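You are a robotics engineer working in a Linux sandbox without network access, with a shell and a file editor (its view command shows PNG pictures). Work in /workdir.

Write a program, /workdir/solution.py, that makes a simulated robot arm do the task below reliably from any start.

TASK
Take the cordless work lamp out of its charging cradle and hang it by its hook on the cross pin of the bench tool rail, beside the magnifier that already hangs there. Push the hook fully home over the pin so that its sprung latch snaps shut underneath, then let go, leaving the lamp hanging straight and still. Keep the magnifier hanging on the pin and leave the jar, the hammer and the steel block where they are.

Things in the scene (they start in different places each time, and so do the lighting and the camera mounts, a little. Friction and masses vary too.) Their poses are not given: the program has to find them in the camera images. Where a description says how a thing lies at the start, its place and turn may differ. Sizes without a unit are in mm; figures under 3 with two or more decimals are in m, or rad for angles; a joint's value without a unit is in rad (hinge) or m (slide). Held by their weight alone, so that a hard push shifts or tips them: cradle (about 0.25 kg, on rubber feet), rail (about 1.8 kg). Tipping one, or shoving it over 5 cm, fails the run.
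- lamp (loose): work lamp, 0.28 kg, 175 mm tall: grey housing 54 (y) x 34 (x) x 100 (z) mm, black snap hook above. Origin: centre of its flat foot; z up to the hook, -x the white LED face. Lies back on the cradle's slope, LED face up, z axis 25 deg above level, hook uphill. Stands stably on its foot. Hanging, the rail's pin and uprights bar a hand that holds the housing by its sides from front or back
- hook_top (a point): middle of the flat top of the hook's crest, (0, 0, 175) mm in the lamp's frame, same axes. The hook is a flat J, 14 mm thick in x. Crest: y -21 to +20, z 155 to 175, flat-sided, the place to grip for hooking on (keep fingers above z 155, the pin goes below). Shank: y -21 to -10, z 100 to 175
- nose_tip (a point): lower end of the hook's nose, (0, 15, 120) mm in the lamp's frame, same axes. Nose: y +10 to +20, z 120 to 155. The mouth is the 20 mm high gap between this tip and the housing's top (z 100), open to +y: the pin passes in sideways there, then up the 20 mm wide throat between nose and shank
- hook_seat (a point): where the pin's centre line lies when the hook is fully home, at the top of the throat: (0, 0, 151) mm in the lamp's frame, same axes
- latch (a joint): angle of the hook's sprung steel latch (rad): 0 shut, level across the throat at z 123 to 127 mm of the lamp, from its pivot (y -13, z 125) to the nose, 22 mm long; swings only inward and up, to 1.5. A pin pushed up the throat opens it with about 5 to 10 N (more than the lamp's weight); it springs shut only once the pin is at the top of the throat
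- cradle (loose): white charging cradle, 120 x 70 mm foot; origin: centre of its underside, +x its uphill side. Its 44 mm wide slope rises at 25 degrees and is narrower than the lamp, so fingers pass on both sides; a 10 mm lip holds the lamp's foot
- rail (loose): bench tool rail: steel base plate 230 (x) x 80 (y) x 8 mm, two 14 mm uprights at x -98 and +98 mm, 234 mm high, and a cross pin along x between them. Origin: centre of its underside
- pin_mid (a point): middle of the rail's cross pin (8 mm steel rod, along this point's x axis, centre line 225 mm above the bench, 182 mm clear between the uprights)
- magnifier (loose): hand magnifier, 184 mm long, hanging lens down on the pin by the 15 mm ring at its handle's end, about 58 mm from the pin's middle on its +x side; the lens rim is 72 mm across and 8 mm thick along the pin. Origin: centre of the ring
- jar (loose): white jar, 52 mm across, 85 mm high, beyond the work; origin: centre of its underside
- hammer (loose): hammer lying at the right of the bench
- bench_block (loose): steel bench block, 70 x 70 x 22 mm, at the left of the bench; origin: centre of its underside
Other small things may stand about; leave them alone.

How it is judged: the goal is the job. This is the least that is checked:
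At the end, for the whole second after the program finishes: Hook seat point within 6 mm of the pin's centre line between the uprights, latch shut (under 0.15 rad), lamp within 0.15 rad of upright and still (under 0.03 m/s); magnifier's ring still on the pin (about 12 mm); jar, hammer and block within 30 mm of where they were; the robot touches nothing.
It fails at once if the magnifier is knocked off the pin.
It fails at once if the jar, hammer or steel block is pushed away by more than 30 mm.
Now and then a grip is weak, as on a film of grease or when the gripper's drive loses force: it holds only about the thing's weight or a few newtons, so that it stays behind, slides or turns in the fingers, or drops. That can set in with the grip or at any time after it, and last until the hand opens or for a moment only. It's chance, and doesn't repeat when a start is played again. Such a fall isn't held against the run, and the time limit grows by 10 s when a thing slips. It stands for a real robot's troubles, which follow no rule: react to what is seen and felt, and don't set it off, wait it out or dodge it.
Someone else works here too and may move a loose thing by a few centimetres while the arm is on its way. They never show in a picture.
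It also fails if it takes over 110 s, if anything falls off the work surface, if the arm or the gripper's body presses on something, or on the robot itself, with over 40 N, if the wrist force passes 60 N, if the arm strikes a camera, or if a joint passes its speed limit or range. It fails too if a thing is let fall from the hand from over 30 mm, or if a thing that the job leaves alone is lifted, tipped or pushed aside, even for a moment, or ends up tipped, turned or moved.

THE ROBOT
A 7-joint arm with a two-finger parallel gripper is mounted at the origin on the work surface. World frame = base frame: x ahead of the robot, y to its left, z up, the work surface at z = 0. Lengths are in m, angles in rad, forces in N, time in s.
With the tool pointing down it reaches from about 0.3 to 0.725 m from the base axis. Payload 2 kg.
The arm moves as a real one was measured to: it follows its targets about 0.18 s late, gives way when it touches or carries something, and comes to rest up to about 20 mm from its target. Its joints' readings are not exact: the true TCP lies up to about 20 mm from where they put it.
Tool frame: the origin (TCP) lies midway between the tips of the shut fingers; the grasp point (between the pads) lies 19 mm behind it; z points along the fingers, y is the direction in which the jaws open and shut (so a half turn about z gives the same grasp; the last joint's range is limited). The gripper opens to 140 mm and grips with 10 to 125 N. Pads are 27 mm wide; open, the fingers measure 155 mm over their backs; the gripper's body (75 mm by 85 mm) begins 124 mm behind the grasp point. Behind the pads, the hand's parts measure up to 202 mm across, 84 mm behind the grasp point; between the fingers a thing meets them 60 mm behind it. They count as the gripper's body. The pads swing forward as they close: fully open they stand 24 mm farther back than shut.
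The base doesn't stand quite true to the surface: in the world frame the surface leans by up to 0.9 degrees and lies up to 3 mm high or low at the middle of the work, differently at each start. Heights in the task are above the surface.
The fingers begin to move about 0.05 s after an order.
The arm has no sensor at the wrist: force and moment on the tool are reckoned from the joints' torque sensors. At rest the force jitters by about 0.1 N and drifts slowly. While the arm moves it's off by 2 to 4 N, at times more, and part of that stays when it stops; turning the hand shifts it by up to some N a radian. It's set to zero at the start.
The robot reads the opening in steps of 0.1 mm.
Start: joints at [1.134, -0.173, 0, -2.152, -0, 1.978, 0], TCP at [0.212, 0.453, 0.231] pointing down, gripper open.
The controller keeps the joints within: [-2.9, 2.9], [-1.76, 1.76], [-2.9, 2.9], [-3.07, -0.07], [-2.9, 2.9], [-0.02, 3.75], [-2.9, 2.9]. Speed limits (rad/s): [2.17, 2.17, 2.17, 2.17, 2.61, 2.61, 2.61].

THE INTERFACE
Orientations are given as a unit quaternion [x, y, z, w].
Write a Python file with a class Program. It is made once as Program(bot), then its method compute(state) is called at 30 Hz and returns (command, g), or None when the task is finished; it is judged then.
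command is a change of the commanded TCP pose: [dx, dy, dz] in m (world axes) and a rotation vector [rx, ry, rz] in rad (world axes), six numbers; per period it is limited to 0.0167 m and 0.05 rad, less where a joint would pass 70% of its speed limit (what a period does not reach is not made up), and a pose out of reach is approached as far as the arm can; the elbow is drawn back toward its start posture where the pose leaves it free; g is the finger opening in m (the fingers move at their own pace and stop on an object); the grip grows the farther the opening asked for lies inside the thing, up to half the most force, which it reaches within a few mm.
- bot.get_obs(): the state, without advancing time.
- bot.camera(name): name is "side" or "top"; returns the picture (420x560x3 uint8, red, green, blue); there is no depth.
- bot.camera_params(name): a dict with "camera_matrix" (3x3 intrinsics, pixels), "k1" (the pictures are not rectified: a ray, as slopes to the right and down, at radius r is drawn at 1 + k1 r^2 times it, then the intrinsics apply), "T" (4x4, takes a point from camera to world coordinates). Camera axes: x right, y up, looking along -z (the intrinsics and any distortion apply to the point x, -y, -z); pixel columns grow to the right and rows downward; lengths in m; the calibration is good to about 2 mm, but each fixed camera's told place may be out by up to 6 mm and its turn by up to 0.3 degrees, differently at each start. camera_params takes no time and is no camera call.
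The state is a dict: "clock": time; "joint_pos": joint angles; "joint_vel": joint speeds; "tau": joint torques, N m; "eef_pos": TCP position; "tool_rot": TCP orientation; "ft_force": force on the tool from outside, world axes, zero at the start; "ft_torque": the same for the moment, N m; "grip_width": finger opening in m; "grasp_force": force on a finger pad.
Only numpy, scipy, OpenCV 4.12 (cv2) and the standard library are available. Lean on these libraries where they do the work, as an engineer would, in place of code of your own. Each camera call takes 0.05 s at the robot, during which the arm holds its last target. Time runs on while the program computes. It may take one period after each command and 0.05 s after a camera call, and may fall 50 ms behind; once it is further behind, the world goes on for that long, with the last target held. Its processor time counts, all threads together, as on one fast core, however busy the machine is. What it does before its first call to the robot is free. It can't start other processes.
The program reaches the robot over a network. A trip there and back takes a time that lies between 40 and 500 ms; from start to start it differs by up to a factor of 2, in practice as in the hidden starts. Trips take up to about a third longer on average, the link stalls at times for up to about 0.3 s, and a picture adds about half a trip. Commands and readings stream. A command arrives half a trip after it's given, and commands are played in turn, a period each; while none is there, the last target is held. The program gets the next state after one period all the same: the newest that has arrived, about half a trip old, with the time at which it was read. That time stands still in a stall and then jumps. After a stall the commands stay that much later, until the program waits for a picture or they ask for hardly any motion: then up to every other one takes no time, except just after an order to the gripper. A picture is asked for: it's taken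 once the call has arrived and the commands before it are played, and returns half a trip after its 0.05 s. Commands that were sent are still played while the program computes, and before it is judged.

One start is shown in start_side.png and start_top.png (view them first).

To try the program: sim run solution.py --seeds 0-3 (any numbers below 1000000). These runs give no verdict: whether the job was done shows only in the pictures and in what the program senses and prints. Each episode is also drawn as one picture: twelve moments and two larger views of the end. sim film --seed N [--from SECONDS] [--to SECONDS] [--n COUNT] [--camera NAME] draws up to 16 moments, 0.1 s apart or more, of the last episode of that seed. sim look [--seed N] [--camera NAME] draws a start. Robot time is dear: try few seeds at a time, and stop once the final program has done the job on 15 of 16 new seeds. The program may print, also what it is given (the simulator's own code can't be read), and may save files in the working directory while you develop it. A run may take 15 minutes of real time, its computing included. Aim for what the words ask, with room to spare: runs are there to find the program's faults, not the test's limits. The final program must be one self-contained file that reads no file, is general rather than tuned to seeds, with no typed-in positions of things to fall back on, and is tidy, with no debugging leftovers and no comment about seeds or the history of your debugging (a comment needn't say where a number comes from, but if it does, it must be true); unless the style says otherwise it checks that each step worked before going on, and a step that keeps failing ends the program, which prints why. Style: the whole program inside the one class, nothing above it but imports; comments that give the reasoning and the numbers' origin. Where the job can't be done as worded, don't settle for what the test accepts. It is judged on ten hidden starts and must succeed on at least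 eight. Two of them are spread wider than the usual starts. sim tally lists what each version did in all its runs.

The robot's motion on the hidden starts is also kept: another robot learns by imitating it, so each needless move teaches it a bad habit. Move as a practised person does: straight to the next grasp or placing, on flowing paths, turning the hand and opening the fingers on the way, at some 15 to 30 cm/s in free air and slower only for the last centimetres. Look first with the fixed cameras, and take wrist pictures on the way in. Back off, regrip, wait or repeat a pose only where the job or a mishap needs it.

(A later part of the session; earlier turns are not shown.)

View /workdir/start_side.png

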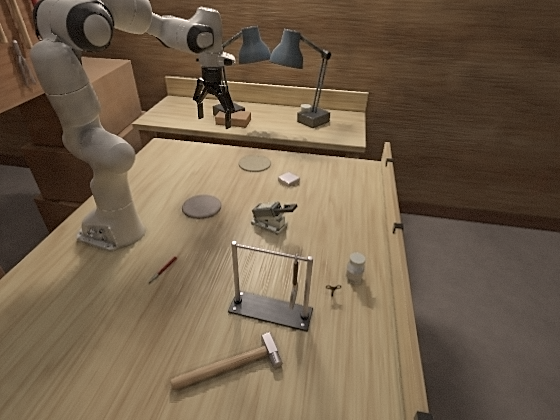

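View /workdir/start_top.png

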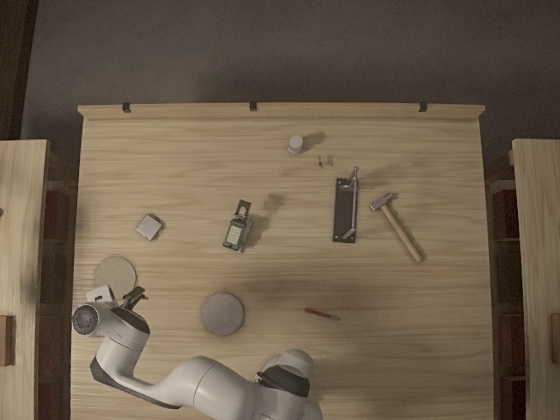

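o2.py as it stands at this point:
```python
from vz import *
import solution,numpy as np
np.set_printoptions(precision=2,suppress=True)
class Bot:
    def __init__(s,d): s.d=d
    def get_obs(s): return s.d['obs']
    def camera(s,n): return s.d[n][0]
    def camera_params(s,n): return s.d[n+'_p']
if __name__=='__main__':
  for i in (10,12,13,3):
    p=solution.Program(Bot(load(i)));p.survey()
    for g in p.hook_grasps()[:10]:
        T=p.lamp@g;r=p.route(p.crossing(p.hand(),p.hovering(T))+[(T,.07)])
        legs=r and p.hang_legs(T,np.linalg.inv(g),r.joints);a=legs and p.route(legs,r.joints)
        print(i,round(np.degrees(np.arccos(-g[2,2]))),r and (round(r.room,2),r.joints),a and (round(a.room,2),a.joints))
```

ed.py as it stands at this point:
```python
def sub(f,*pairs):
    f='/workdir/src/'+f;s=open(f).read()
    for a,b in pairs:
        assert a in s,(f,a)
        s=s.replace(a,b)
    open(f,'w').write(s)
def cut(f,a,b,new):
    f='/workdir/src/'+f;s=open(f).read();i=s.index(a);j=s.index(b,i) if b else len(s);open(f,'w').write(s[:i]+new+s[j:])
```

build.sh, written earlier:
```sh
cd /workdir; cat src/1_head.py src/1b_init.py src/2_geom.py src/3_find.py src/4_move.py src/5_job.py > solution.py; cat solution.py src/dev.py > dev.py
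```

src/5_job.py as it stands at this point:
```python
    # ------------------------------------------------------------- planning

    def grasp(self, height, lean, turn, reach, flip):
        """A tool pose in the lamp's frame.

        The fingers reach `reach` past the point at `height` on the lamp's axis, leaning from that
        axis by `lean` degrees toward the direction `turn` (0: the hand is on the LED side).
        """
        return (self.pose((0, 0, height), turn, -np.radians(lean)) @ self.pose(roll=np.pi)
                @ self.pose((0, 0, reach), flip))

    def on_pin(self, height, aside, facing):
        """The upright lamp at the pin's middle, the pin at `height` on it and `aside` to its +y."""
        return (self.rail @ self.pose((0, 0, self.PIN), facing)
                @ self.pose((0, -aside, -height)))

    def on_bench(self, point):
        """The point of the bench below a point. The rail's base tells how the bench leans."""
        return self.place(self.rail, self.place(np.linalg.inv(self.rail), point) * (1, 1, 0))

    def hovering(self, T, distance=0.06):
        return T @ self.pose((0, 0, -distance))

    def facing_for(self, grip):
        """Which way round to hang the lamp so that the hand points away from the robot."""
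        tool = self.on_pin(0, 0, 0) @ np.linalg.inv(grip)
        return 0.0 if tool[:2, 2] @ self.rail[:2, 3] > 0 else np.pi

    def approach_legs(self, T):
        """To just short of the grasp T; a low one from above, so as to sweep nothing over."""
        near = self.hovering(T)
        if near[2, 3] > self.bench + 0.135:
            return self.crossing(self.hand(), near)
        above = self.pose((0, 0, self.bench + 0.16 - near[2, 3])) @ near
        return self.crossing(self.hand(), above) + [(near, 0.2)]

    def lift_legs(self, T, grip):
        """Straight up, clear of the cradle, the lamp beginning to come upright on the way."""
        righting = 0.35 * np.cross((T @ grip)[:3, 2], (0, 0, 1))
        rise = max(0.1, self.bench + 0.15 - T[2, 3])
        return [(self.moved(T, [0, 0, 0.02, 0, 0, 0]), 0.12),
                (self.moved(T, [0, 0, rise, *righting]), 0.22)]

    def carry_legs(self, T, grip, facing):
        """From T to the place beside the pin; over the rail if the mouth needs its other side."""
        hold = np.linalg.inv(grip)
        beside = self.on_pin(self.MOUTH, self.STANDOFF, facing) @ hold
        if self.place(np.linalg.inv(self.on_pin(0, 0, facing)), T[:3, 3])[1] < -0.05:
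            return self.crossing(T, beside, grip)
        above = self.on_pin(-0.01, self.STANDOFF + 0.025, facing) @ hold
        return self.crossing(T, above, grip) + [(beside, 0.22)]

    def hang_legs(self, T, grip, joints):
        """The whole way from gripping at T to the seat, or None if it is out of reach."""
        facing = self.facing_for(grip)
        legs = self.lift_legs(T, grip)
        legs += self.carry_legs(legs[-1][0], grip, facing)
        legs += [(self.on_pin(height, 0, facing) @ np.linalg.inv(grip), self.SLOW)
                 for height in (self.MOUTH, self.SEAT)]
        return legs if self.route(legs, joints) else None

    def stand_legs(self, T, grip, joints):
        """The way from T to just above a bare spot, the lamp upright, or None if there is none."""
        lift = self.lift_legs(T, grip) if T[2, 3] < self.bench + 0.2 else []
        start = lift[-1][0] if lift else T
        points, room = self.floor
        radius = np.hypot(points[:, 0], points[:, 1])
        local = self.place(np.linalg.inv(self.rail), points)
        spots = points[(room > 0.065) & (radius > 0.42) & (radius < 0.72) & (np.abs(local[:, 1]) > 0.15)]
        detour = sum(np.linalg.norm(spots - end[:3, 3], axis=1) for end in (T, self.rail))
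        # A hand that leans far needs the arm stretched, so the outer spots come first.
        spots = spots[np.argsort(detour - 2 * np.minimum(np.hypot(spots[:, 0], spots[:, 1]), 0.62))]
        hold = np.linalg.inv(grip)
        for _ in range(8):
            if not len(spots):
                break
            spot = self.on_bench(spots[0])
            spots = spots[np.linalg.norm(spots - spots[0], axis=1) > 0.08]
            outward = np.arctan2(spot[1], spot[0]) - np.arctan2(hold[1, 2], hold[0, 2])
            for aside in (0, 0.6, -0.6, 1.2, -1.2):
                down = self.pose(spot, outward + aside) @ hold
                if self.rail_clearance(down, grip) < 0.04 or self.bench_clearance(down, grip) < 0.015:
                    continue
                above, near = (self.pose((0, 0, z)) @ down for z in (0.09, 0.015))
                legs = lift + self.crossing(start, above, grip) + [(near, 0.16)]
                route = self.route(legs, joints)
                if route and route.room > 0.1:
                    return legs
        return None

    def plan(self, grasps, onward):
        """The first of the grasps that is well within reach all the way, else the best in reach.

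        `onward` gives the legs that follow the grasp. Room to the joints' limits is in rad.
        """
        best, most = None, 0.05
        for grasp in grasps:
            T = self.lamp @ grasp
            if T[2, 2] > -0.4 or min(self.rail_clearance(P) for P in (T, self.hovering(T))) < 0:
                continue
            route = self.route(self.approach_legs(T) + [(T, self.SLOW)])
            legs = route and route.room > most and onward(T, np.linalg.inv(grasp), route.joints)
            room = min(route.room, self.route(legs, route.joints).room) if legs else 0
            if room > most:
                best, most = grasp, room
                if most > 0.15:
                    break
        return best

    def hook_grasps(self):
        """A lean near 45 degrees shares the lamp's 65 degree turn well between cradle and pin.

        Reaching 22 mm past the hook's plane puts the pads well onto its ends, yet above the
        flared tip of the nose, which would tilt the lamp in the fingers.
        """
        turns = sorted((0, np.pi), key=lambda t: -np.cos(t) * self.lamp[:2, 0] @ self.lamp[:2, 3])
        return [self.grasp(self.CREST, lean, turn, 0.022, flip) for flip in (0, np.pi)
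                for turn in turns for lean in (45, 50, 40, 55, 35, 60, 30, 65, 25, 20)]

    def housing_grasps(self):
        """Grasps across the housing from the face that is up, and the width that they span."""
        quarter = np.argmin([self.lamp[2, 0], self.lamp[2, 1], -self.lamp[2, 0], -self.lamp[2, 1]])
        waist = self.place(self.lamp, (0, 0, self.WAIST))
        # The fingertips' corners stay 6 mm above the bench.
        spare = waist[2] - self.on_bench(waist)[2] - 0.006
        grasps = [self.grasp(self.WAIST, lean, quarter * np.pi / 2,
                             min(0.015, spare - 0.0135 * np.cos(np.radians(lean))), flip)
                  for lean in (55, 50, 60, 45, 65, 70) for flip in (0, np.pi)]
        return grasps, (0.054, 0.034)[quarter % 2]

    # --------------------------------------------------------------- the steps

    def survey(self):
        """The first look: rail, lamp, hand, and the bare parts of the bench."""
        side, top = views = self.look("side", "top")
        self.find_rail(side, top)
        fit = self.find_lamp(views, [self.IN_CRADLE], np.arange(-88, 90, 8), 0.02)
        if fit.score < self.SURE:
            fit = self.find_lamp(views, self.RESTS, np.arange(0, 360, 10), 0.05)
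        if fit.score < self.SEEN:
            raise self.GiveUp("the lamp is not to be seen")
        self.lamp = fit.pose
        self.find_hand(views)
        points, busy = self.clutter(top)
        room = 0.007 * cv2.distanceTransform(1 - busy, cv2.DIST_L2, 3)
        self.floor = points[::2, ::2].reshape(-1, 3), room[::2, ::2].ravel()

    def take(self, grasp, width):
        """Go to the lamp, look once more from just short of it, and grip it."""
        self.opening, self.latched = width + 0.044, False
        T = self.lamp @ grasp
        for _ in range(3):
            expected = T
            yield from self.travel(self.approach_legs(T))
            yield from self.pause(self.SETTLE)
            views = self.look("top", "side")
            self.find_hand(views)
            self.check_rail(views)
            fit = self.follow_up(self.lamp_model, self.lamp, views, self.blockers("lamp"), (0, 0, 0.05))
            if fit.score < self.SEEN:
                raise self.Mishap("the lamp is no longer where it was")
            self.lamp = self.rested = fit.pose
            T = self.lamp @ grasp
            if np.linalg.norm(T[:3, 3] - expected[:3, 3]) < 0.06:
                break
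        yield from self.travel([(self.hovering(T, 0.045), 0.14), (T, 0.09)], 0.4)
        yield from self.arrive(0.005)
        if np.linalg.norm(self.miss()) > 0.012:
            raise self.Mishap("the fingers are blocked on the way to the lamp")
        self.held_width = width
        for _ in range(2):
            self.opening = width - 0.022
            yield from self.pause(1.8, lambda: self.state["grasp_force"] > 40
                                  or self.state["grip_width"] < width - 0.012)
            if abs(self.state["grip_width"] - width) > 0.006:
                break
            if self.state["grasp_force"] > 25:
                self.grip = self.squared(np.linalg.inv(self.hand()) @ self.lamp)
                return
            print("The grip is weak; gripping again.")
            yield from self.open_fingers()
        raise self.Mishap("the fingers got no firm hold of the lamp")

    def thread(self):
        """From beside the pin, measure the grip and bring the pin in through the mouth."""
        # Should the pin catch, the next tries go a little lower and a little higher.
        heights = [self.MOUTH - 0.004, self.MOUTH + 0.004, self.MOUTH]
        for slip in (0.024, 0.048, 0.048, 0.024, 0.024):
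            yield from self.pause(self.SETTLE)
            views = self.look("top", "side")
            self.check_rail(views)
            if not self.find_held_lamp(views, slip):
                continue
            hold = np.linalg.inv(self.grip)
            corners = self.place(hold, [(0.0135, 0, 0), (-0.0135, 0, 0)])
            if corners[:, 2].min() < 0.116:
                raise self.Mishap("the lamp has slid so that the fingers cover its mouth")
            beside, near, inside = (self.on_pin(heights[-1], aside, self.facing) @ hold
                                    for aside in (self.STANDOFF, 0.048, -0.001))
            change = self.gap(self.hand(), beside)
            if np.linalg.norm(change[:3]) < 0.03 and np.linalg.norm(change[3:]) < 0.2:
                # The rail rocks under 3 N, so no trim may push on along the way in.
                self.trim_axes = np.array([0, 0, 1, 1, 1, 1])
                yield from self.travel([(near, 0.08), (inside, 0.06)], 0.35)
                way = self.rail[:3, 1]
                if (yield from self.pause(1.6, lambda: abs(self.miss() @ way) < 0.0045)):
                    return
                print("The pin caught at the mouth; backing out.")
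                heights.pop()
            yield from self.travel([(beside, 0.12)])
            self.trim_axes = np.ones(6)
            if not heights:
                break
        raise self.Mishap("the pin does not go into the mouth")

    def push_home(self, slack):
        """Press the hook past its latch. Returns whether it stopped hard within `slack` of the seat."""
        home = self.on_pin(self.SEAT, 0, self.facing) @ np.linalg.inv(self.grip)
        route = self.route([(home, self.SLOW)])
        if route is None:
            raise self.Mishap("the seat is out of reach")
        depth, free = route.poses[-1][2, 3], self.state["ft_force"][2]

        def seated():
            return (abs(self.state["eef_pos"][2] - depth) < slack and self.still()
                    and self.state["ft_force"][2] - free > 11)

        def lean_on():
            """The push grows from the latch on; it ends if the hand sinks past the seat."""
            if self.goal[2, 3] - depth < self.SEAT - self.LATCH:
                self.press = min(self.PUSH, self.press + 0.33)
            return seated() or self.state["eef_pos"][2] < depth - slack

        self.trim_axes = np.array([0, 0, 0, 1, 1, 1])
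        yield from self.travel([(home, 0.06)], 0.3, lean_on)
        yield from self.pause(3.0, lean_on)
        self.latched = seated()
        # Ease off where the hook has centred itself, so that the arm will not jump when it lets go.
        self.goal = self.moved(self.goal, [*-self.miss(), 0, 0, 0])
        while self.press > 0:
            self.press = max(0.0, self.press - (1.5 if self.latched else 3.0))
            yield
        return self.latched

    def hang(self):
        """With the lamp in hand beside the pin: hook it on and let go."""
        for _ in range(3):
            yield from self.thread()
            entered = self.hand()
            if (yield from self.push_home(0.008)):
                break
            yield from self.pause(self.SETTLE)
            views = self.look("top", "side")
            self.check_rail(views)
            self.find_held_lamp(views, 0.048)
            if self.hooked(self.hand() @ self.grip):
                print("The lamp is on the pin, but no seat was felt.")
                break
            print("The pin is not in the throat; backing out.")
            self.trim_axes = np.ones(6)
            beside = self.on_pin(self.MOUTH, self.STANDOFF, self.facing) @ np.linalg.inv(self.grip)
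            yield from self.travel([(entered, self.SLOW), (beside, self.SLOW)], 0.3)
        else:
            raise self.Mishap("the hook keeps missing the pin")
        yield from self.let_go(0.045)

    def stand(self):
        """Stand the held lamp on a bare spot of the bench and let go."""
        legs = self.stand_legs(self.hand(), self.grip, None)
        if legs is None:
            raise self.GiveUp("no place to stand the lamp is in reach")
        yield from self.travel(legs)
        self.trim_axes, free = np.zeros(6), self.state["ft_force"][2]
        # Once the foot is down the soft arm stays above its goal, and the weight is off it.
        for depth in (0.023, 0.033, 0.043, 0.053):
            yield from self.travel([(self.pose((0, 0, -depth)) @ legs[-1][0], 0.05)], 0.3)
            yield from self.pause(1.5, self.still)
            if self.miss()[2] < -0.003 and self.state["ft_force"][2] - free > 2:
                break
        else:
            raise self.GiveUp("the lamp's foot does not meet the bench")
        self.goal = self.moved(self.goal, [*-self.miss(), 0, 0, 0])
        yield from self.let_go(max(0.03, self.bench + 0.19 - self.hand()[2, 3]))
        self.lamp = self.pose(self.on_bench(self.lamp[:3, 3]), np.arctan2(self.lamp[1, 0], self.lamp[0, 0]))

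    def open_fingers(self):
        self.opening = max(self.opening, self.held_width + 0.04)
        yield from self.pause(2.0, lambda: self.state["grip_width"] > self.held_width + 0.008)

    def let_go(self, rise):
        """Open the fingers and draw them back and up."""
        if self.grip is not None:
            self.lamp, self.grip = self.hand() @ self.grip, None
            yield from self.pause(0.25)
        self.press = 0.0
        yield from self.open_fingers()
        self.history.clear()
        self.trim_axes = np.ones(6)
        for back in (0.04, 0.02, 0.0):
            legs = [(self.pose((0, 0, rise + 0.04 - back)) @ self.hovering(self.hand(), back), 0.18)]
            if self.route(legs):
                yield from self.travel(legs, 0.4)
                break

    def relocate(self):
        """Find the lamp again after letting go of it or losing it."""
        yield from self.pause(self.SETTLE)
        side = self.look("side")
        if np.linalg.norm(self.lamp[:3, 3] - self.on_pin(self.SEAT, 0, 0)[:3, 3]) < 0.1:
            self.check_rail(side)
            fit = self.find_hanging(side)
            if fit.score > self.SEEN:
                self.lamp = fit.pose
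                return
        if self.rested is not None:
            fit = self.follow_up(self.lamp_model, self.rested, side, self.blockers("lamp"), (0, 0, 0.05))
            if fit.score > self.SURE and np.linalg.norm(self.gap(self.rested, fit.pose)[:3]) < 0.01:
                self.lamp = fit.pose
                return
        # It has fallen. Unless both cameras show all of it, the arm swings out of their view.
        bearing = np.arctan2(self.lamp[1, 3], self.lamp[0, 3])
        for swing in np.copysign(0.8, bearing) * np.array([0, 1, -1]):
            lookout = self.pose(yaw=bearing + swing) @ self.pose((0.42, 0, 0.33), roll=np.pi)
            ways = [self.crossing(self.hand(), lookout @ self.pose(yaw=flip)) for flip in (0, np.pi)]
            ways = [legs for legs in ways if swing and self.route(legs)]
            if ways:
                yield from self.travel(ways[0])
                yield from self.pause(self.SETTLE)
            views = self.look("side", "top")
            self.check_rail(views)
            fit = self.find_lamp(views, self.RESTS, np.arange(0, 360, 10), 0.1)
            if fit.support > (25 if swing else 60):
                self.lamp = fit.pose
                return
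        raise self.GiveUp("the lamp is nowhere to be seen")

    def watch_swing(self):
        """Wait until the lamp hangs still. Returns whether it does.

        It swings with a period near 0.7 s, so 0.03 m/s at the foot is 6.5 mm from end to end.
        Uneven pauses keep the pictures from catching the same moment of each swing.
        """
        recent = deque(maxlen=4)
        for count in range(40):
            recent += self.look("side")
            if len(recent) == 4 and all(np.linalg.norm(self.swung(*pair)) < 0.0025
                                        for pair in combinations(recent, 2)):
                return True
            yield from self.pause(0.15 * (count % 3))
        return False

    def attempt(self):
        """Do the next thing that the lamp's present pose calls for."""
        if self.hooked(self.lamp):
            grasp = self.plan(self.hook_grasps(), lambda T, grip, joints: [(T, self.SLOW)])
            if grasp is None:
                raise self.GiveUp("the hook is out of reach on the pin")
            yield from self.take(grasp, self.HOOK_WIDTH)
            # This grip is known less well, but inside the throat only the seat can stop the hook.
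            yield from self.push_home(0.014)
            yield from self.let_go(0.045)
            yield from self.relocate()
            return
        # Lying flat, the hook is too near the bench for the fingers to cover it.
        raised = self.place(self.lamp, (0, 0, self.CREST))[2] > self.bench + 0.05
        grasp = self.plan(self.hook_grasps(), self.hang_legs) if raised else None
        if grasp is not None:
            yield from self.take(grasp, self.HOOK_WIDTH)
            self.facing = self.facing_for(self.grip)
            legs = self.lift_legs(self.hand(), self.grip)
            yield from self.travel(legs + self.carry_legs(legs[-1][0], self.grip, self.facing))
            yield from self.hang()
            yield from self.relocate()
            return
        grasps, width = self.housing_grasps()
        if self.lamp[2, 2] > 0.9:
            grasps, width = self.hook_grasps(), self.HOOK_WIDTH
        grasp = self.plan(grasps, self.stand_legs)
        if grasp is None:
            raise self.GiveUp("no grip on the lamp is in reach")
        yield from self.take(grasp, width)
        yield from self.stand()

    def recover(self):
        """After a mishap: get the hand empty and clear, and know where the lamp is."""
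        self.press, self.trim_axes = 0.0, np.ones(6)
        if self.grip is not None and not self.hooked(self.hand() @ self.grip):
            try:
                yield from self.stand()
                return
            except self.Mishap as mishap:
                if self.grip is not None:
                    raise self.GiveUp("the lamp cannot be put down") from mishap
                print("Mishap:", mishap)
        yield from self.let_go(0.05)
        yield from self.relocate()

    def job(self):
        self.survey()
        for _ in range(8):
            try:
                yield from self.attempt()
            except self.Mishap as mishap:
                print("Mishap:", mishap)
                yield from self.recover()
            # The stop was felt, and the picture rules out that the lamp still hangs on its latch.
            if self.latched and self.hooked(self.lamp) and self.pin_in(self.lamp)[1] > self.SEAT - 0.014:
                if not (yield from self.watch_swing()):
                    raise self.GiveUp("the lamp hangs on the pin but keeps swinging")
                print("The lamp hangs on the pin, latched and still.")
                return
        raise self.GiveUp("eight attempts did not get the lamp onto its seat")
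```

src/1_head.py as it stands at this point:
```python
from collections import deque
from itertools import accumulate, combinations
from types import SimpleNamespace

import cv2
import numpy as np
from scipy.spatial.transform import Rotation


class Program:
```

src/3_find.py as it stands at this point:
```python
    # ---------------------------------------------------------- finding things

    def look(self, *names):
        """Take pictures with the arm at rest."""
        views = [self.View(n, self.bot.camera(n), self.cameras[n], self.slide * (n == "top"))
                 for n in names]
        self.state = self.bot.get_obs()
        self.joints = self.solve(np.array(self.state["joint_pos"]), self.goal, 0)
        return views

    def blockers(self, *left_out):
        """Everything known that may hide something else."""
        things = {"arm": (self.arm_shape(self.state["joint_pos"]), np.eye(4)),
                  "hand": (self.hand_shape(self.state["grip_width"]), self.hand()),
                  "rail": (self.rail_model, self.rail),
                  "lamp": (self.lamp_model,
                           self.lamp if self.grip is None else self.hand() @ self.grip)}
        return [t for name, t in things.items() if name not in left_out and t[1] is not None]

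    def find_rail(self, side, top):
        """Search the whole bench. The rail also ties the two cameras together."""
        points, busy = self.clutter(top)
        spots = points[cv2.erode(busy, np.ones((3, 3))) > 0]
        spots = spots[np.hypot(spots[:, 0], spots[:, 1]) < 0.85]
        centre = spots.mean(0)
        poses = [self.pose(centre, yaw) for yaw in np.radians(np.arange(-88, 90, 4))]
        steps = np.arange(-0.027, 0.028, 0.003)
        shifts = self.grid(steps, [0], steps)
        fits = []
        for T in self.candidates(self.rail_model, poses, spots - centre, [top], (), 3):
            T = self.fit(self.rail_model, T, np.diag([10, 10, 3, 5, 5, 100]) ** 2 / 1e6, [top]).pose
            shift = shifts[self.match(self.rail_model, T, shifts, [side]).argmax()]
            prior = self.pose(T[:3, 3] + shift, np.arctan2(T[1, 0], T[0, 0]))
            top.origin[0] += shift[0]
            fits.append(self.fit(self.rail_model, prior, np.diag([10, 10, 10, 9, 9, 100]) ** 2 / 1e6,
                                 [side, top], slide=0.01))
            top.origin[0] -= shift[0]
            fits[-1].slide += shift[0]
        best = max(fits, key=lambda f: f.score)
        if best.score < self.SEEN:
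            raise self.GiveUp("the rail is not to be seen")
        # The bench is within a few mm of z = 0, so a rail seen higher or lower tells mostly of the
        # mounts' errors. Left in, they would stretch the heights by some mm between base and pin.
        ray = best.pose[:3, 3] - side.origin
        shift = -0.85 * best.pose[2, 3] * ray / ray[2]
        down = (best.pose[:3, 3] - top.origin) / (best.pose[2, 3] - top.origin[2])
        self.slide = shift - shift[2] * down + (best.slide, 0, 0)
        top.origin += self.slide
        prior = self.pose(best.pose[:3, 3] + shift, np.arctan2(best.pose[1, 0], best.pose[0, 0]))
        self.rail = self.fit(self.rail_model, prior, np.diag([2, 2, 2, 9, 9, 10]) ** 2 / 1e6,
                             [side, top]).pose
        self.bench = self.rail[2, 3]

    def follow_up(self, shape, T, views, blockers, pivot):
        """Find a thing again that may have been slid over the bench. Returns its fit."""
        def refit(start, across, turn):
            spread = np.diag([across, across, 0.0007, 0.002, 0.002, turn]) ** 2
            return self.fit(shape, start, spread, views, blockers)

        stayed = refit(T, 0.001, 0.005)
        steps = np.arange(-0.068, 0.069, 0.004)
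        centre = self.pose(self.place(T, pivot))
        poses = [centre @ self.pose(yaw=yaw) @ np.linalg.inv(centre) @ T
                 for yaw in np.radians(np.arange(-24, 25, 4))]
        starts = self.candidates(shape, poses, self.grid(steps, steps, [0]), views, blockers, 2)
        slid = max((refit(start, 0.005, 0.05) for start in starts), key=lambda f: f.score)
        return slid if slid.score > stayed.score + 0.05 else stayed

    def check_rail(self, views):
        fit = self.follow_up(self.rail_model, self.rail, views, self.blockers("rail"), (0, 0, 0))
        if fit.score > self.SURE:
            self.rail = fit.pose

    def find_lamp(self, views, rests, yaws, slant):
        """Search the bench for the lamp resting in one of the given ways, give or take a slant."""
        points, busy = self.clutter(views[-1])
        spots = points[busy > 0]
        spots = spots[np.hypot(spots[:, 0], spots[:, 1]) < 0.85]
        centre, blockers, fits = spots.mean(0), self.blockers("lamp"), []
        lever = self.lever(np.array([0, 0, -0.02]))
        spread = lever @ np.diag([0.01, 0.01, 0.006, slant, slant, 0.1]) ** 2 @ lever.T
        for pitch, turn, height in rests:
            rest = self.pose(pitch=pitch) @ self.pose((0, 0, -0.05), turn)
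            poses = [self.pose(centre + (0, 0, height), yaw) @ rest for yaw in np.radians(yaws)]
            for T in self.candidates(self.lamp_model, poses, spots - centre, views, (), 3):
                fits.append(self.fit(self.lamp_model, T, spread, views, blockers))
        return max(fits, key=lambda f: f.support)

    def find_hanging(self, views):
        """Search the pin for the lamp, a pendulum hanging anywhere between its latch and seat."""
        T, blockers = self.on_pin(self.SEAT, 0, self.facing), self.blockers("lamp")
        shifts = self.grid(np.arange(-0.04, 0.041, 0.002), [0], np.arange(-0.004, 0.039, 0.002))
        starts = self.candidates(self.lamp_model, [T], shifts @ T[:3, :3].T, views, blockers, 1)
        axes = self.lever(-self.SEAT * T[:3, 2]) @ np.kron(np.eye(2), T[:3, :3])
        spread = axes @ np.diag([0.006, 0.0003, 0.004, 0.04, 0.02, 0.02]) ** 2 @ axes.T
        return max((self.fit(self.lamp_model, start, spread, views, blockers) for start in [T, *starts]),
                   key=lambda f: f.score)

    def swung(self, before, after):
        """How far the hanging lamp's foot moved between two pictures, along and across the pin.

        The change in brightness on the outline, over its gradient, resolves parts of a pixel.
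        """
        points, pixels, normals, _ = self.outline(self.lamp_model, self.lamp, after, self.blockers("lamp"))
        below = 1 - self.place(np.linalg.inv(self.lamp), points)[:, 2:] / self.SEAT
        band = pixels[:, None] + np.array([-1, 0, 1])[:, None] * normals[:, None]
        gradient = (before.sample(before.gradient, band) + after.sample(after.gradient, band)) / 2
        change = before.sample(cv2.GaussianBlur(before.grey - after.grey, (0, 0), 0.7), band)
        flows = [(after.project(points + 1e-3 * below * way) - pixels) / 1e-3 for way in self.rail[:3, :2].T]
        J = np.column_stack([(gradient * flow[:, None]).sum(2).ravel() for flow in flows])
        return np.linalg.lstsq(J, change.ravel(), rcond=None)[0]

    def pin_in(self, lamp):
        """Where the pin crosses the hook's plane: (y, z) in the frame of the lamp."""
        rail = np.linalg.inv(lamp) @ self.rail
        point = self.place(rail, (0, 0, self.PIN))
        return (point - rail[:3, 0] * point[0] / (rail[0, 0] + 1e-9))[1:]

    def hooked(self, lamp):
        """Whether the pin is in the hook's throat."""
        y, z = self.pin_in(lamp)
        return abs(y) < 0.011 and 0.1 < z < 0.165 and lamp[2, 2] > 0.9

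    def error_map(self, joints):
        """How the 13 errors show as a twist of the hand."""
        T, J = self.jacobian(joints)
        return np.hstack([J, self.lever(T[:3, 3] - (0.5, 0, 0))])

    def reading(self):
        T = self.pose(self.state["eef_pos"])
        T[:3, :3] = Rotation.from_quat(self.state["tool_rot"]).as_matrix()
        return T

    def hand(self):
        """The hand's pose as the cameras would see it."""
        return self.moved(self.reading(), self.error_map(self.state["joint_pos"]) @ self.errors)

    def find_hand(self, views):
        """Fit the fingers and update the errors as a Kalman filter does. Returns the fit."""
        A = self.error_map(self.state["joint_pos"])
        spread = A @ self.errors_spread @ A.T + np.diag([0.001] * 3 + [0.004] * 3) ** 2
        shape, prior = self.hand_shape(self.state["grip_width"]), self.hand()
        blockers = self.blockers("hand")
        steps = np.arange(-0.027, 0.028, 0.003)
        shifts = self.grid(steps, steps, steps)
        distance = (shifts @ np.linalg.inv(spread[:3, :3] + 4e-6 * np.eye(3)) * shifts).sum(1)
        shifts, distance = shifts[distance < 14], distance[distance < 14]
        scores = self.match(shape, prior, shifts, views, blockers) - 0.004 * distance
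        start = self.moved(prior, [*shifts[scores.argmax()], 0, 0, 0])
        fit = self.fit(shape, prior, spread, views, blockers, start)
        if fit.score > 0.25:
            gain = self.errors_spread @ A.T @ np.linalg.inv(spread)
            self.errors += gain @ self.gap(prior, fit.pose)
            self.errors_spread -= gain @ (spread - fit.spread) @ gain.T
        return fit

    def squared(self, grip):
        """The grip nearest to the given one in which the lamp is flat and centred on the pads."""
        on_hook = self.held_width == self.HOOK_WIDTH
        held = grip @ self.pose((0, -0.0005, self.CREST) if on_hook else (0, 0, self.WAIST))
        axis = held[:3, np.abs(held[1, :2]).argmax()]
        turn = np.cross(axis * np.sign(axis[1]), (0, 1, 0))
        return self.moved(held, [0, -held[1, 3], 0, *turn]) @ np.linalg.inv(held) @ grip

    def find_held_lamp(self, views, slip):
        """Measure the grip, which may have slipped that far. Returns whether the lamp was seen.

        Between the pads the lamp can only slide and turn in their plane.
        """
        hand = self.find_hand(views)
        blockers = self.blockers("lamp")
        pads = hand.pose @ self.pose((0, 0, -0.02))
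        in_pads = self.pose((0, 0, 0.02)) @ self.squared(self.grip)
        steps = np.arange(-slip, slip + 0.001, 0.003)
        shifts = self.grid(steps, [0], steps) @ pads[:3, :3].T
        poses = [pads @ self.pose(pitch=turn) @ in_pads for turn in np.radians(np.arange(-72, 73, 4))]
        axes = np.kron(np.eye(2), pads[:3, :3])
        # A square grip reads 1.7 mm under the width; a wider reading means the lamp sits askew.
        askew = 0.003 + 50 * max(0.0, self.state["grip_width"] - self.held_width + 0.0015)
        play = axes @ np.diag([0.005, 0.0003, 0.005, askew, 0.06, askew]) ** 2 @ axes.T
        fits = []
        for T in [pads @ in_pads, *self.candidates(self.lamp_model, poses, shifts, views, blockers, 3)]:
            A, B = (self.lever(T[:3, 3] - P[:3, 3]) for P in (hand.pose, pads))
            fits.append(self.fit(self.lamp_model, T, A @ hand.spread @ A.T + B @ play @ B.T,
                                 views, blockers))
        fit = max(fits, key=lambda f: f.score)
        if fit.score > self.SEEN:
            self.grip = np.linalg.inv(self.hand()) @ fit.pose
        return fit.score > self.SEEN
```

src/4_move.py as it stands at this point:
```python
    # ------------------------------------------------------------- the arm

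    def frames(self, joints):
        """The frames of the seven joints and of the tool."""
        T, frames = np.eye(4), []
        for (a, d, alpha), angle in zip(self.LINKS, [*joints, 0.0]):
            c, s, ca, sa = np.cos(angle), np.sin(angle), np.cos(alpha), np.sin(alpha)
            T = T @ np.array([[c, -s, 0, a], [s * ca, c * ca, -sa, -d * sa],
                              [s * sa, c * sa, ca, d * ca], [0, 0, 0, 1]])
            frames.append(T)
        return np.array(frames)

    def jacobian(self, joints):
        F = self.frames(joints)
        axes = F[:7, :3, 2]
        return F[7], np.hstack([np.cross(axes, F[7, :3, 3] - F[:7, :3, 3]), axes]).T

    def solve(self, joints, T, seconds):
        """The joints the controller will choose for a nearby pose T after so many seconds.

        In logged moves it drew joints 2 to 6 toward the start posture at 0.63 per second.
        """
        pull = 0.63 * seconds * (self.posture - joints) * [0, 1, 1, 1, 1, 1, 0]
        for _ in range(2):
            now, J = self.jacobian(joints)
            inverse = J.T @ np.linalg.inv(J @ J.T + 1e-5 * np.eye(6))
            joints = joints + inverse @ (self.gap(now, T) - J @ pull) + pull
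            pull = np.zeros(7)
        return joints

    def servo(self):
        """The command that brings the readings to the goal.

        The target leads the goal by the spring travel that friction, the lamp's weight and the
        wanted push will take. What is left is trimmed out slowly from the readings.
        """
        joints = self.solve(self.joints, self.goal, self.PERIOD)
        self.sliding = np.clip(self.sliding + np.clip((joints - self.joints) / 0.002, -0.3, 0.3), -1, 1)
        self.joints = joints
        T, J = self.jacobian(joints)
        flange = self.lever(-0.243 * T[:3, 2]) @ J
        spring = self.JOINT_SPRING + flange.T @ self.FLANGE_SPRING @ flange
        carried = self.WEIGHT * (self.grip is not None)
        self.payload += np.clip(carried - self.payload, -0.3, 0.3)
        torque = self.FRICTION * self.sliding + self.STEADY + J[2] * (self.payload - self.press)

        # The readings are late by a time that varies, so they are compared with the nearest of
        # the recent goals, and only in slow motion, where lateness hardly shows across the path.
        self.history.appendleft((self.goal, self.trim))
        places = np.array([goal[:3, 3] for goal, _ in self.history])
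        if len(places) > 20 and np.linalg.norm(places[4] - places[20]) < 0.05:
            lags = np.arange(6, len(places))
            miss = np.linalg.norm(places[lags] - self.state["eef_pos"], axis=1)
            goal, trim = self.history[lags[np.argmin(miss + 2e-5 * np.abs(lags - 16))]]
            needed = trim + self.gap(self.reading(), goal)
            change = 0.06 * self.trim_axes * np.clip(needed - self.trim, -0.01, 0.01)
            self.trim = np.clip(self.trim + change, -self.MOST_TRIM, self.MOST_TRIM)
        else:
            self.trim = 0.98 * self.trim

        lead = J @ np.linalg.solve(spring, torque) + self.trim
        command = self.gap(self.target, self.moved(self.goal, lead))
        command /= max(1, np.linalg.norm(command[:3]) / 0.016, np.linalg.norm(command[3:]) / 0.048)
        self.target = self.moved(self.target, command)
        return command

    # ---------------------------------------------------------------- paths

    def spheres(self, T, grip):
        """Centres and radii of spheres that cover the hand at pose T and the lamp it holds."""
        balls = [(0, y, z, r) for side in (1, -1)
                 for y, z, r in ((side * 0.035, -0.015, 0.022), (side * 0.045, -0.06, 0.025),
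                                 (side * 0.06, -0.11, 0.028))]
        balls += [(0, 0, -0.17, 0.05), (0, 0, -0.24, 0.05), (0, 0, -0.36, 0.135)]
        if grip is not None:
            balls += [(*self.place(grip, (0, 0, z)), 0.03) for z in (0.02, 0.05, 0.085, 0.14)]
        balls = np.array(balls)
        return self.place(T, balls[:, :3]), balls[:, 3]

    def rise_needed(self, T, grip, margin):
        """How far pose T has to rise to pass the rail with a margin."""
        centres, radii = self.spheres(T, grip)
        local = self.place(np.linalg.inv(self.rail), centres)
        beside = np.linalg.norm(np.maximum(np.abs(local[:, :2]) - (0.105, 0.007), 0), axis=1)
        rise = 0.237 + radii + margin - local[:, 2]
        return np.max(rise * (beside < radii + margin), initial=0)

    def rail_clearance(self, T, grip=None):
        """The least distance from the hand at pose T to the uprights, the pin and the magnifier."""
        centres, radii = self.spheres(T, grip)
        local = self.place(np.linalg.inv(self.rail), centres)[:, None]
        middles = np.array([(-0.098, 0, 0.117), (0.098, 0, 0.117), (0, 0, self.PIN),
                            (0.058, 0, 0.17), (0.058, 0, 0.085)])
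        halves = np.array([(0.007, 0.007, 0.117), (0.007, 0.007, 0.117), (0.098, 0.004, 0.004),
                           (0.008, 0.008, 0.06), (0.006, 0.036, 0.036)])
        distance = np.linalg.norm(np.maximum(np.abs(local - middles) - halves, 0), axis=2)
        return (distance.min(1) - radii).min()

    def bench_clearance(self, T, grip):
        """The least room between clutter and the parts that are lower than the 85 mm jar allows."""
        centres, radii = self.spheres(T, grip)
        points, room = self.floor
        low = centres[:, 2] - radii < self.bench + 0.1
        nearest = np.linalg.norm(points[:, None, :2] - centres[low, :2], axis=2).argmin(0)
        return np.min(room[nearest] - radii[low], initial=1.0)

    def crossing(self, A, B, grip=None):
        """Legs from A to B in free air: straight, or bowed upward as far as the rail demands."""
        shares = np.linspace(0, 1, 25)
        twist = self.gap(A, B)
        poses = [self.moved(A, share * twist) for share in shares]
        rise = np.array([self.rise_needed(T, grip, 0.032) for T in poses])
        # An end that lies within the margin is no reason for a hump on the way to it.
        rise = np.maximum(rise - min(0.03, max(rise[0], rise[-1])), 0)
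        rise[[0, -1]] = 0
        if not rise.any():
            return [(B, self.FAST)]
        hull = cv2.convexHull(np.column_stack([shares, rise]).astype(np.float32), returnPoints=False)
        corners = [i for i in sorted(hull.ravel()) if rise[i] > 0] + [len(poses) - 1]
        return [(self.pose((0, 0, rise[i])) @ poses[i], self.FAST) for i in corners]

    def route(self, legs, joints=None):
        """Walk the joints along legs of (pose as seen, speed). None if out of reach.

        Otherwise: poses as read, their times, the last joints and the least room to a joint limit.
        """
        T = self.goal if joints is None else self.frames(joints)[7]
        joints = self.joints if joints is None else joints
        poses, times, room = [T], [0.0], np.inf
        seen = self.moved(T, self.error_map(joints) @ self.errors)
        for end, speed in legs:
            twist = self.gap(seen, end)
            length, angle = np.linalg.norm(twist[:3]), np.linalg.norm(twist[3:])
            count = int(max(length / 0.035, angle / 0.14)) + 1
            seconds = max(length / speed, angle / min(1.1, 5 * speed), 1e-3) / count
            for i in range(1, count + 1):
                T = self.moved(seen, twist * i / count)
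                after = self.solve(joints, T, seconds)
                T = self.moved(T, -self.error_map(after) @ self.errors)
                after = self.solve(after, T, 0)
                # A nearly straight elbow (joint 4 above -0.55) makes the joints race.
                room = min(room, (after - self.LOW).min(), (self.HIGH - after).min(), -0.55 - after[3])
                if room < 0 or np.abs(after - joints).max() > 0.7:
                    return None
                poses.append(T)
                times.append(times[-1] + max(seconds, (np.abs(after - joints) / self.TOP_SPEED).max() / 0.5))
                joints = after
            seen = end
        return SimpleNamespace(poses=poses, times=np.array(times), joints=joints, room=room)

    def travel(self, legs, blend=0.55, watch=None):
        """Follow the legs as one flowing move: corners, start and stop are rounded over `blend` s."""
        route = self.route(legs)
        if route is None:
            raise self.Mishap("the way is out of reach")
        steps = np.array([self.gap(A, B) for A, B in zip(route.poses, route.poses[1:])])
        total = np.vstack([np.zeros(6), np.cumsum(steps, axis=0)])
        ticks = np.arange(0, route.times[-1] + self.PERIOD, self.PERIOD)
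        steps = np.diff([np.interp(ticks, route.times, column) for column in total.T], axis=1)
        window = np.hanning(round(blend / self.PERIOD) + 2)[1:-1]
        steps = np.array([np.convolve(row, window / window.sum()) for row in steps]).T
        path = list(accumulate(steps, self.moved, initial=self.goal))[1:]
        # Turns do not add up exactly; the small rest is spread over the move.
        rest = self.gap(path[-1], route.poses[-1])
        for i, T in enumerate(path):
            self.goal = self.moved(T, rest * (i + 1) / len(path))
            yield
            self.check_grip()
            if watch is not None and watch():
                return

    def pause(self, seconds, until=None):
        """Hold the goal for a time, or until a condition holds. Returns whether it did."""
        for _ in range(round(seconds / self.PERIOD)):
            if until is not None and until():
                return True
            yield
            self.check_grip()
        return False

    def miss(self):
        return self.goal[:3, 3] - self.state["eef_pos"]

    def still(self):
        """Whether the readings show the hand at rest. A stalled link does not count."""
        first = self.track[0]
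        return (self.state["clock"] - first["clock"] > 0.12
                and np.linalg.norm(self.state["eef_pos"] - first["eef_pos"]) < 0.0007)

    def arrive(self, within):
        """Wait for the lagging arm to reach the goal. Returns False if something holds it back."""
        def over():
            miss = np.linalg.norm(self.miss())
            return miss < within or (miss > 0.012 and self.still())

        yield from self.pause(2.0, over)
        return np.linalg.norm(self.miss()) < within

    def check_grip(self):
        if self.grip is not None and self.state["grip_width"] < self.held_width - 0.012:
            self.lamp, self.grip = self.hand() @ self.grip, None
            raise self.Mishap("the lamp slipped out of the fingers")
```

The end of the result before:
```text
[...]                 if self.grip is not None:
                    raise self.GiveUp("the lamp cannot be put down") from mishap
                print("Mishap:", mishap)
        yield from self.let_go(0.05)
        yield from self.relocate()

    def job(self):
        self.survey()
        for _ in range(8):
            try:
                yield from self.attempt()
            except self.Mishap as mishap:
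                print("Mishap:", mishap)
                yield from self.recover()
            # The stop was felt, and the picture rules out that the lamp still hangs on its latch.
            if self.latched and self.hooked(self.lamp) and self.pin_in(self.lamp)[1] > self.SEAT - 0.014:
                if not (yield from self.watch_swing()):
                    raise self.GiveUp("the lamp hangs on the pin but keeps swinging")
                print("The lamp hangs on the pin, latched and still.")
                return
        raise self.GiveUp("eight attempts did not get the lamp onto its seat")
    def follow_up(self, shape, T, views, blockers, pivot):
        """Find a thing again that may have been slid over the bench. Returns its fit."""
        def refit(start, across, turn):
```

```bash
cd /workdir; grep -o "^    def [a-z_]*" solution.py | sort | uniq -d; cat > cov.py <<'E'
from o2 import *
import collections,time
d=load(0)
def one(a):
    mode,i=a;r=np.random.default_rng(i);p=solution.Program(Bot(d));U=r.uniform;sg=r.choice([-1,1])
    while 1:
        w=mode=='wide'
        p.rail=p.pose((U(.41-.04*w,.63+.04*w),sg*U(.08-.03*w,.33+.05*w),0),U(-1,1)*(.36+.2*w));c=np.array([U(.42-.04*w,.59+.04*w),-sg*U(.1-.03*w,.35+.05*w),.063])
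        if abs(c[1]-p.rail[1,3])>.22:break
    p.lamp=p.pose(c,U(-1,1)*(.66+.3*w),np.radians(65))@p.pose((0,0,-.05))
    pts=p.grid(np.arange(.2,.9,.014),np.arange(-.6,.6,.014),[0]);obs=[(c[:2],.09),((.76,0),.06),((.72,-.12),.04),((.52,-.45),.1),((.27,.2),.07),((.52,.45),.06),((.28,-.13),.05)]+[(p.place(p.rail,(x,0,0))[:2],.07) for x in(-.07,0,.07)]
    p.floor=pts,np.min([np.linalg.norm(pts[:,:2]-o,axis=1)-q for o,q in obs],0)
    if mode=='drop':
        pi,tu,h=p.RESTS[r.integers(1,6)]
        while 1:
            x=c+U(.1,1.2)*(p.rail[:3,3]-c)+r.normal(0,.05,3)+(.03,0,0);x[2]=h
            if abs(p.place(np.linalg.inv(p.rail),x)[1])>.08:break
        p.lamp=p.pose(x,U(0,7),pi)@p.pose((0,0,-.05),tu)
    t=time.process_time();out=''
    for k in range(3):
        g=p.plan(p.hook_grasps(),p.hang_legs) if p.place(p.lamp,(0,0,.16))[2]>.05 else None
        if g is not None: return mode,out+'hang',time.process_time()-t,None
        g=p.plan(p.hook_grasps() if p.lamp[2,2]>.9 else p.housing_grasps()[0],p.stand_legs)
        if g is None: break
        T=p.lamp@g;ro=p.route(p.approach_legs(T)+[(T,.07)]);legs=p.stand_legs(T,np.linalg.inv(g),ro.joints);p.lamp=p.pose((0,0,-.015))@legs[-1][0]@np.linalg.inv(g)
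        p.joints=p.route(legs+[(p.pose((0,0,.1))@p.hovering(legs[-1][0],.04),.2)],ro.joints);p.joints=(p.joints or p.route(legs,ro.joints)).joints;p.goal=p.frames(p.joints)[7];p.hand=lambda:p.goal;out+='stand '
    return mode,out+'FAIL',time.process_time()-t,(p.rail[:2,3],round(np.degrees(np.arctan2(p.rail[1,0],p.rail[0,0]))),p.place(p.lamp,(0,0,.07)),p.lamp[:3,2])
from multiprocessing import Pool
R=Pool(4).map(one,[(m,i) for m in('usual','wide','drop') for i in range(120)],4)
print(sorted(collections.Counter((m,o) for m,o,_,_ in R).items()),max(r[2] for r in R))
for r in R:
    if r[3]:print(r[0],r[1],*r[3])
E
OMP_NUM_THREADS=1 python3 cov.py
```

```text
[(('drop', 'FAIL'), 37), (('drop', 'hang'), 16), (('drop', 'stand hang'), 67), (('usual', 'hang'), 101), (('usual', 'stand hang'), 19), (('wide', 'hang'), 103), (('wide', 'stand hang'), 17)] 1.0490889499999998
drop FAIL [0.47 0.09] -20 [ 0.49 -0.01  0.03] [1.   0.02 0.  ]
drop FAIL [0.52 0.32] -17 [ 0.45 -0.03  0.03] [-0.98 -0.2   0.  ]
drop FAIL [0.59 0.21] -9 [ 0.52 -0.03  0.03] [-0.07  1.    0.  ]
drop FAIL [ 0.49 -0.17] -5 [0.62 0.13 0.02] [ 0.95 -0.33  0.  ]
drop FAIL [0.63 0.16] 12 [0.67 0.07 0.02] [-0.23  0.97  0.  ]
drop FAIL [ 0.47 -0.23] 11 [ 0.49 -0.33  0.03] [0.9  0.44 0.  ]
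drop FAIL [0.61 0.15] -18 [0.61 0.04 0.02] [-1.    0.09  0.  ]
drop FAIL [0.45 0.1 ] 6 [ 0.64 -0.25  0.02] [ 0.76 -0.65  0.  ]
drop FAIL [0.54 0.31] -10 [0.67 0.18 0.02] [0.94 0.34 0.  ]
drop FAIL [ 0.56 -0.1 ] 8 [0.55 0.21 0.03] [ 0.18 -0.98  0.  ]
drop FAIL [ 0.54 -0.21] 8 [0.61 0.03 0.02] [0.83 0.56 0.  ]
drop FAIL [0.59 0.22] 20 [0.58 0.09 0.03] [-0.94  0.35  0.  ]
drop FAIL [ 0.52 -0.1 ] 3 [0.55 0.1  0.02] [ 0.27 -0.96  0.  ]
drop FAIL [0.6  0.13] -11 [0.68 0.27 0.03] [-0.48 -0.88  0.  ]
drop FAIL [ 0.41 -0.33] 9 [ 0.42 -0.09  0.03] [-0.53 -0.85  0.  ]
drop FAIL [ 0.51 -0.29] -7 [ 0.54 -0.21  0.03] [-0.97 -0.23  0.  ]
drop FAIL [0.6  0.14] -12 [ 0.58 -0.06  0.02] [-0.31  0.95  0.  ]
drop FAIL [ 0.58 -0.25] 9 [ 0.65 -0.4   0.02] [-0.46 -0.89  0.  ]
drop FAIL [ 0.57 -0.28] -9 [ 0.56 -0.41  0.03] [0.99 0.15 0.  ]
drop FAIL [ 0.6  -0.25] 5 [ 0.56 -0.06  0.02] [ 0.51 -0.86  0.  ]
drop FAIL [ 0.53 -0.3 ] 10 [ 0.55 -0.08  0.02] [ 0.23 -0.97  0.  ]
drop FAIL [0.44 0.25] 8 [0.44 0.14 0.02] [-0.77  0.64  0.  ]
drop FAIL [ 0.53 -0.14] -7 [0.42 0.06 0.03] [-0.47 -0.88  0.  ]
drop FAIL [0.61 0.21] 14 [ 0.69 -0.04  0.02] [-0.17  0.99  0.  ]
drop FAIL [0.42 0.24] -8 [0.39 0.01 0.02] [-0.69 -0.73  0.  ]
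drop FAIL [0.58 0.12] -1 [ 0.68 -0.02  0.02] [1.   0.02 0.  ]
drop FAIL [0.58 0.26] -20 [0.65 0.12 0.02] [0.94 0.34 0.  ]
drop FAIL [0.61 0.28] -9 [0.65 0.39 0.02] [0.11 0.99 0.  ]
drop FAIL [0.53 0.19] -3 [0.6  0.3  0.03] [0.97 0.26 0.  ]
drop FAIL [ 0.58 -0.26] -19 [ 0.61 -0.36  0.02] [ 0.81 -0.59  0.  ]
drop FAIL [ 0.61 -0.14] -5 [ 0.59 -0.03  0.02] [ 0.86 -0.51  0.  ]
drop FAIL [ 0.63 -0.1 ] 0 [ 0.7  -0.02  0.03] [ 0.41 -0.91  0.  ]
drop FAIL [ 0.52 -0.21] 10 [ 0.53 -0.28  0.03] [0.02 1.   0.  ]
drop FAIL [ 0.55 -0.11] -6 [ 0.61 -0.02  0.03] [-0.74 -0.68  0.  ]
drop FAIL [0.6  0.27] -7 [0.59 0.16 0.02] [0.12 0.99 0.  ]
drop FAIL [0.52 0.26] 0 [0.63 0.14 0.03] [-0.28  0.96  0.  ]
drop FAIL [ 0.62 -0.15] -12 [ 0.62 -0.04  0.03] [-0.14 -0.99  0.  ]
```

```bash
cd /workdir; python3 - <<'E'
from ed import *
cut('5_job.py','    def stand_legs','    def plan(','''    def put_legs(self, T, grip, joints, upright=True):
        """The way from T to just above a bare spot, or None if there is none.

        Upright, the hand is to point away from the robot, and as it leans far the arm has to be
        stretched. Lying, the hook is to point away, and near enough to be reached from beyond.
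        """
        hold = np.linalg.inv(grip)
        turn = np.arctan2(hold[1, 2], hold[0, 2])
        rest, best_radius = self.pose(yaw=-turn), 0.62
        if not upright:
            quarter = round(turn / (np.pi / 2))
            rest = self.pose((-self.WAIST, 0, (0.017, 0.027)[quarter % 2]), pitch=np.pi / 2)
            rest, best_radius = rest @ self.pose(yaw=-quarter * np.pi / 2), 0.47
        lift = self.lift_legs(T, grip, upright) if T[2, 3] < self.bench + 0.2 else []
        start = lift[-1][0] if lift else T
        points, room = self.floor
        radius = np.hypot(points[:, 0], points[:, 1])
        from_rail = np.abs(self.place(np.linalg.inv(self.rail), points)[:, 1])
        good = (room > 0.065) & (radius > 0.4) & (radius < 0.72) & (from_rail > 0.15)
        detour = sum(np.linalg.norm(points - end[:3, 3], axis=1) for end in (T, self.rail))
        spots = points[good][np.argsort((detour + 2.5 * np.abs(radius - best_radius))[good])]
        for _ in range(8):
            if not len(spots):
                break
            spot = self.on_bench(spots[0])
            spots = spots[np.linalg.norm(spots - spots[0], axis=1) > 0.08]
            for aside in (0, 0.6, -0.6, 1.2, -1.2):
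                down = self.pose(spot, np.arctan2(spot[1], spot[0]) + aside) @ rest @ hold
                if self.rail_clearance(down, grip) < 0.04 or self.bench_clearance(down, grip) < 0.015:
                    continue
                above, near = (self.pose((0, 0, z)) @ down for z in (0.1, 0.015))
                legs = lift + self.crossing(start, above, grip) + [(near, 0.16)]
                route = self.route(legs, joints)
                if route and route.room > 0.1:
                    return legs
        return None

''')
sub('5_job.py',("def lift_legs(self, T, grip):","def lift_legs(self, T, grip, upright=True):"),("righting = 0.35 * np","righting = 0.35 * upright * np"),
("def housing_grasps(self):","def housing_grasps(self, leans):"),("0.0135 * np.cos(np.radians(lean)))","0.0135 * abs(np.cos(np.radians(lean))))"),("for lean in (55, 50, 60, 45, 65, 70) for flip","for lean in leans for flip"),
('''    def stand(self):
        """Stand the held lamp on a bare spot of the bench and let go."""
        legs = self.stand_legs(self.hand(), self.grip, None)''','''    def put_down(self, upright):
        """Stand or lay the held lamp on a bare spot of the bench and let go."""
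        legs = self.put_legs(self.hand(), self.grip, None, upright)'''),
("no place to stand the lamp","no place to put the lamp"),("Once the foot is down","Once the lamp is down"),("the lamp's foot does not meet","the lamp does not meet"),
("""        self.lamp = self.pose(self.on_bench(self.lamp[:3, 3]), np.arctan2(self.lamp[1, 0], self.lamp[0, 0]))
""","""        if upright:
            yaw = np.arctan2(self.lamp[1, 0], self.lamp[0, 0])
            self.lamp = self.pose(self.on_bench(self.lamp[:3, 3]), yaw)
"""),
("""                yield from self.stand()
                return""","""                yield from self.put_down(upright=True)
                return"""),
("""            # The stop was felt, and the picture rules out that the lamp still hangs on its latch.
            if self.latched and self.hooked(self.lamp) and self.pin_in(self.lamp)[1] > self.SEAT - 0.014:""",
"""            # The stop was felt, and the picture rules out that the lamp still hangs on its latch.
            seated = self.hooked(self.lamp) and self.pin_in(self.lamp)[1] > self.SEAT - 0.014
            if self.latched and seated:"""),
("Returns whether it stopped hard within `slack` of the seat.","Returns whether it stopped within `slack` of the seat."),
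("""            fit = self.follow_up(self.lamp_model, self.lamp, views, self.blockers("lamp"), (0, 0, 0.05))""","""            fit = self.check_lamp(self.lamp, views)"""),
("""            fit = self.follow_up(self.lamp_model, self.rested, side, self.blockers("lamp"), (0, 0, 0.05))""","""            fit = self.check_lamp(self.rested, side)"""),
("Should the pin catch, the next tries go a little lower and a little higher.","Should the pin catch, the next tries hold the lamp a little lower, then a little higher."))
cut('5_job.py','        grasps, width = self.housing_grasps()','    def recover','''        # No one grip serves: stand the lamp up first. If even that is barred by the rail or by the
        # arm's reach, take it from straight above and lay it down in a handier place.
        for upright, leans in ((True, (55, 50, 60, 45, 65, 70)), (False, (90, 100, 80, 110))):
            grasps, width = self.housing_grasps(leans)
            if upright and self.lamp[2, 2] > 0.9:
                grasps, width = self.hook_grasps(), self.HOOK_WIDTH
            grasp = self.plan(grasps, partial(self.put_legs, upright=upright))
            if grasp is not None:
                yield from self.take(grasp, width)
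                yield from self.put_down(upright)
                return
        raise self.GiveUp("no grip on the lamp is in reach")

''')
sub('1_head.py',("from itertools","from functools import partial\nfrom itertools"))
sub('3_find.py',("    def find_lamp(",'''    def check_lamp(self, T, views):
        return self.follow_up(self.lamp_model, T, views, self.blockers("lamp"), (0, 0, 0.05))

    def find_lamp('''),
("""        return max((self.fit(self.lamp_model, start, spread, views, blockers) for start in [T, *starts]),
                   key=lambda f: f.score)""","""        fits = [self.fit(self.lamp_model, start, spread, views, blockers) for start in [T, *starts]]
        return max(fits, key=lambda f: f.score)"""),
("""        points, pixels, normals, _ = self.outline(self.lamp_model, self.lamp, after, self.blockers("lamp"))""","""        points, pixels, normals, _ = self.outline(self.lamp_model, self.lamp, after,
                                                  self.blockers("lamp"))"""),
("""/ 1e-3 for way in self.rail""","""/ 1e-3
                 for way in self.rail"""))
sub('4_move.py',("""                times.append(times[-1] + max(seconds, (np.abs(after - joints) / self.TOP_SPEED).max() / 0.5))
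""","""                at_half_speed = 2 * (np.abs(after - joints) / self.TOP_SPEED).max()
                times.append(times[-1] + max(seconds, at_half_speed))
"""))
s=open('cov.py').read()
s=s.replace("range(3):","range(4):").replace("""        g=p.plan(p.hook_grasps() if p.lamp[2,2]>.9 else p.housing_grasps()[0],p.stand_legs)
""","""        up=True;g=p.plan(p.hook_grasps() if p.lamp[2,2]>.9 else p.housing_grasps((55,50,60,45,65,70))[0],p.put_legs)
        if g is None: up=False;g=p.plan(p.housing_grasps((90,100,80,110))[0],lambda *a:p.put_legs(*a,False))
""").replace("p.stand_legs(T,np.linalg.inv(g),ro.joints)","p.put_legs(T,np.linalg.inv(g),ro.joints,up)").replace("out+='stand '","out+='stand ' if up else 'lay '")
open('cov.py','w').write(s)
E
sh build.sh; OMP_NUM_THREADS=1 python3 cov.py
```

```text
[(('drop', 'FAIL'), 1), (('drop', 'hang'), 16), (('drop', 'lay lay lay lay FAIL'), 1), (('drop', 'lay lay stand hang'), 1), (('drop', 'lay stand hang'), 34), (('drop', 'stand hang'), 67), (('usual', 'hang'), 101), (('usual', 'stand hang'), 19), (('wide', 'hang'), 103), (('wide', 'stand hang'), 17)] 1.173074274000001
drop lay lay lay lay FAIL [0.47 0.09] -20 [ 0.47 -0.08  0.03] [0.91 0.41 0.  ]
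drop FAIL [ 0.58 -0.26] -19 [ 0.61 -0.36  0.02] [ 0.81 -0.59  0.  ]
```

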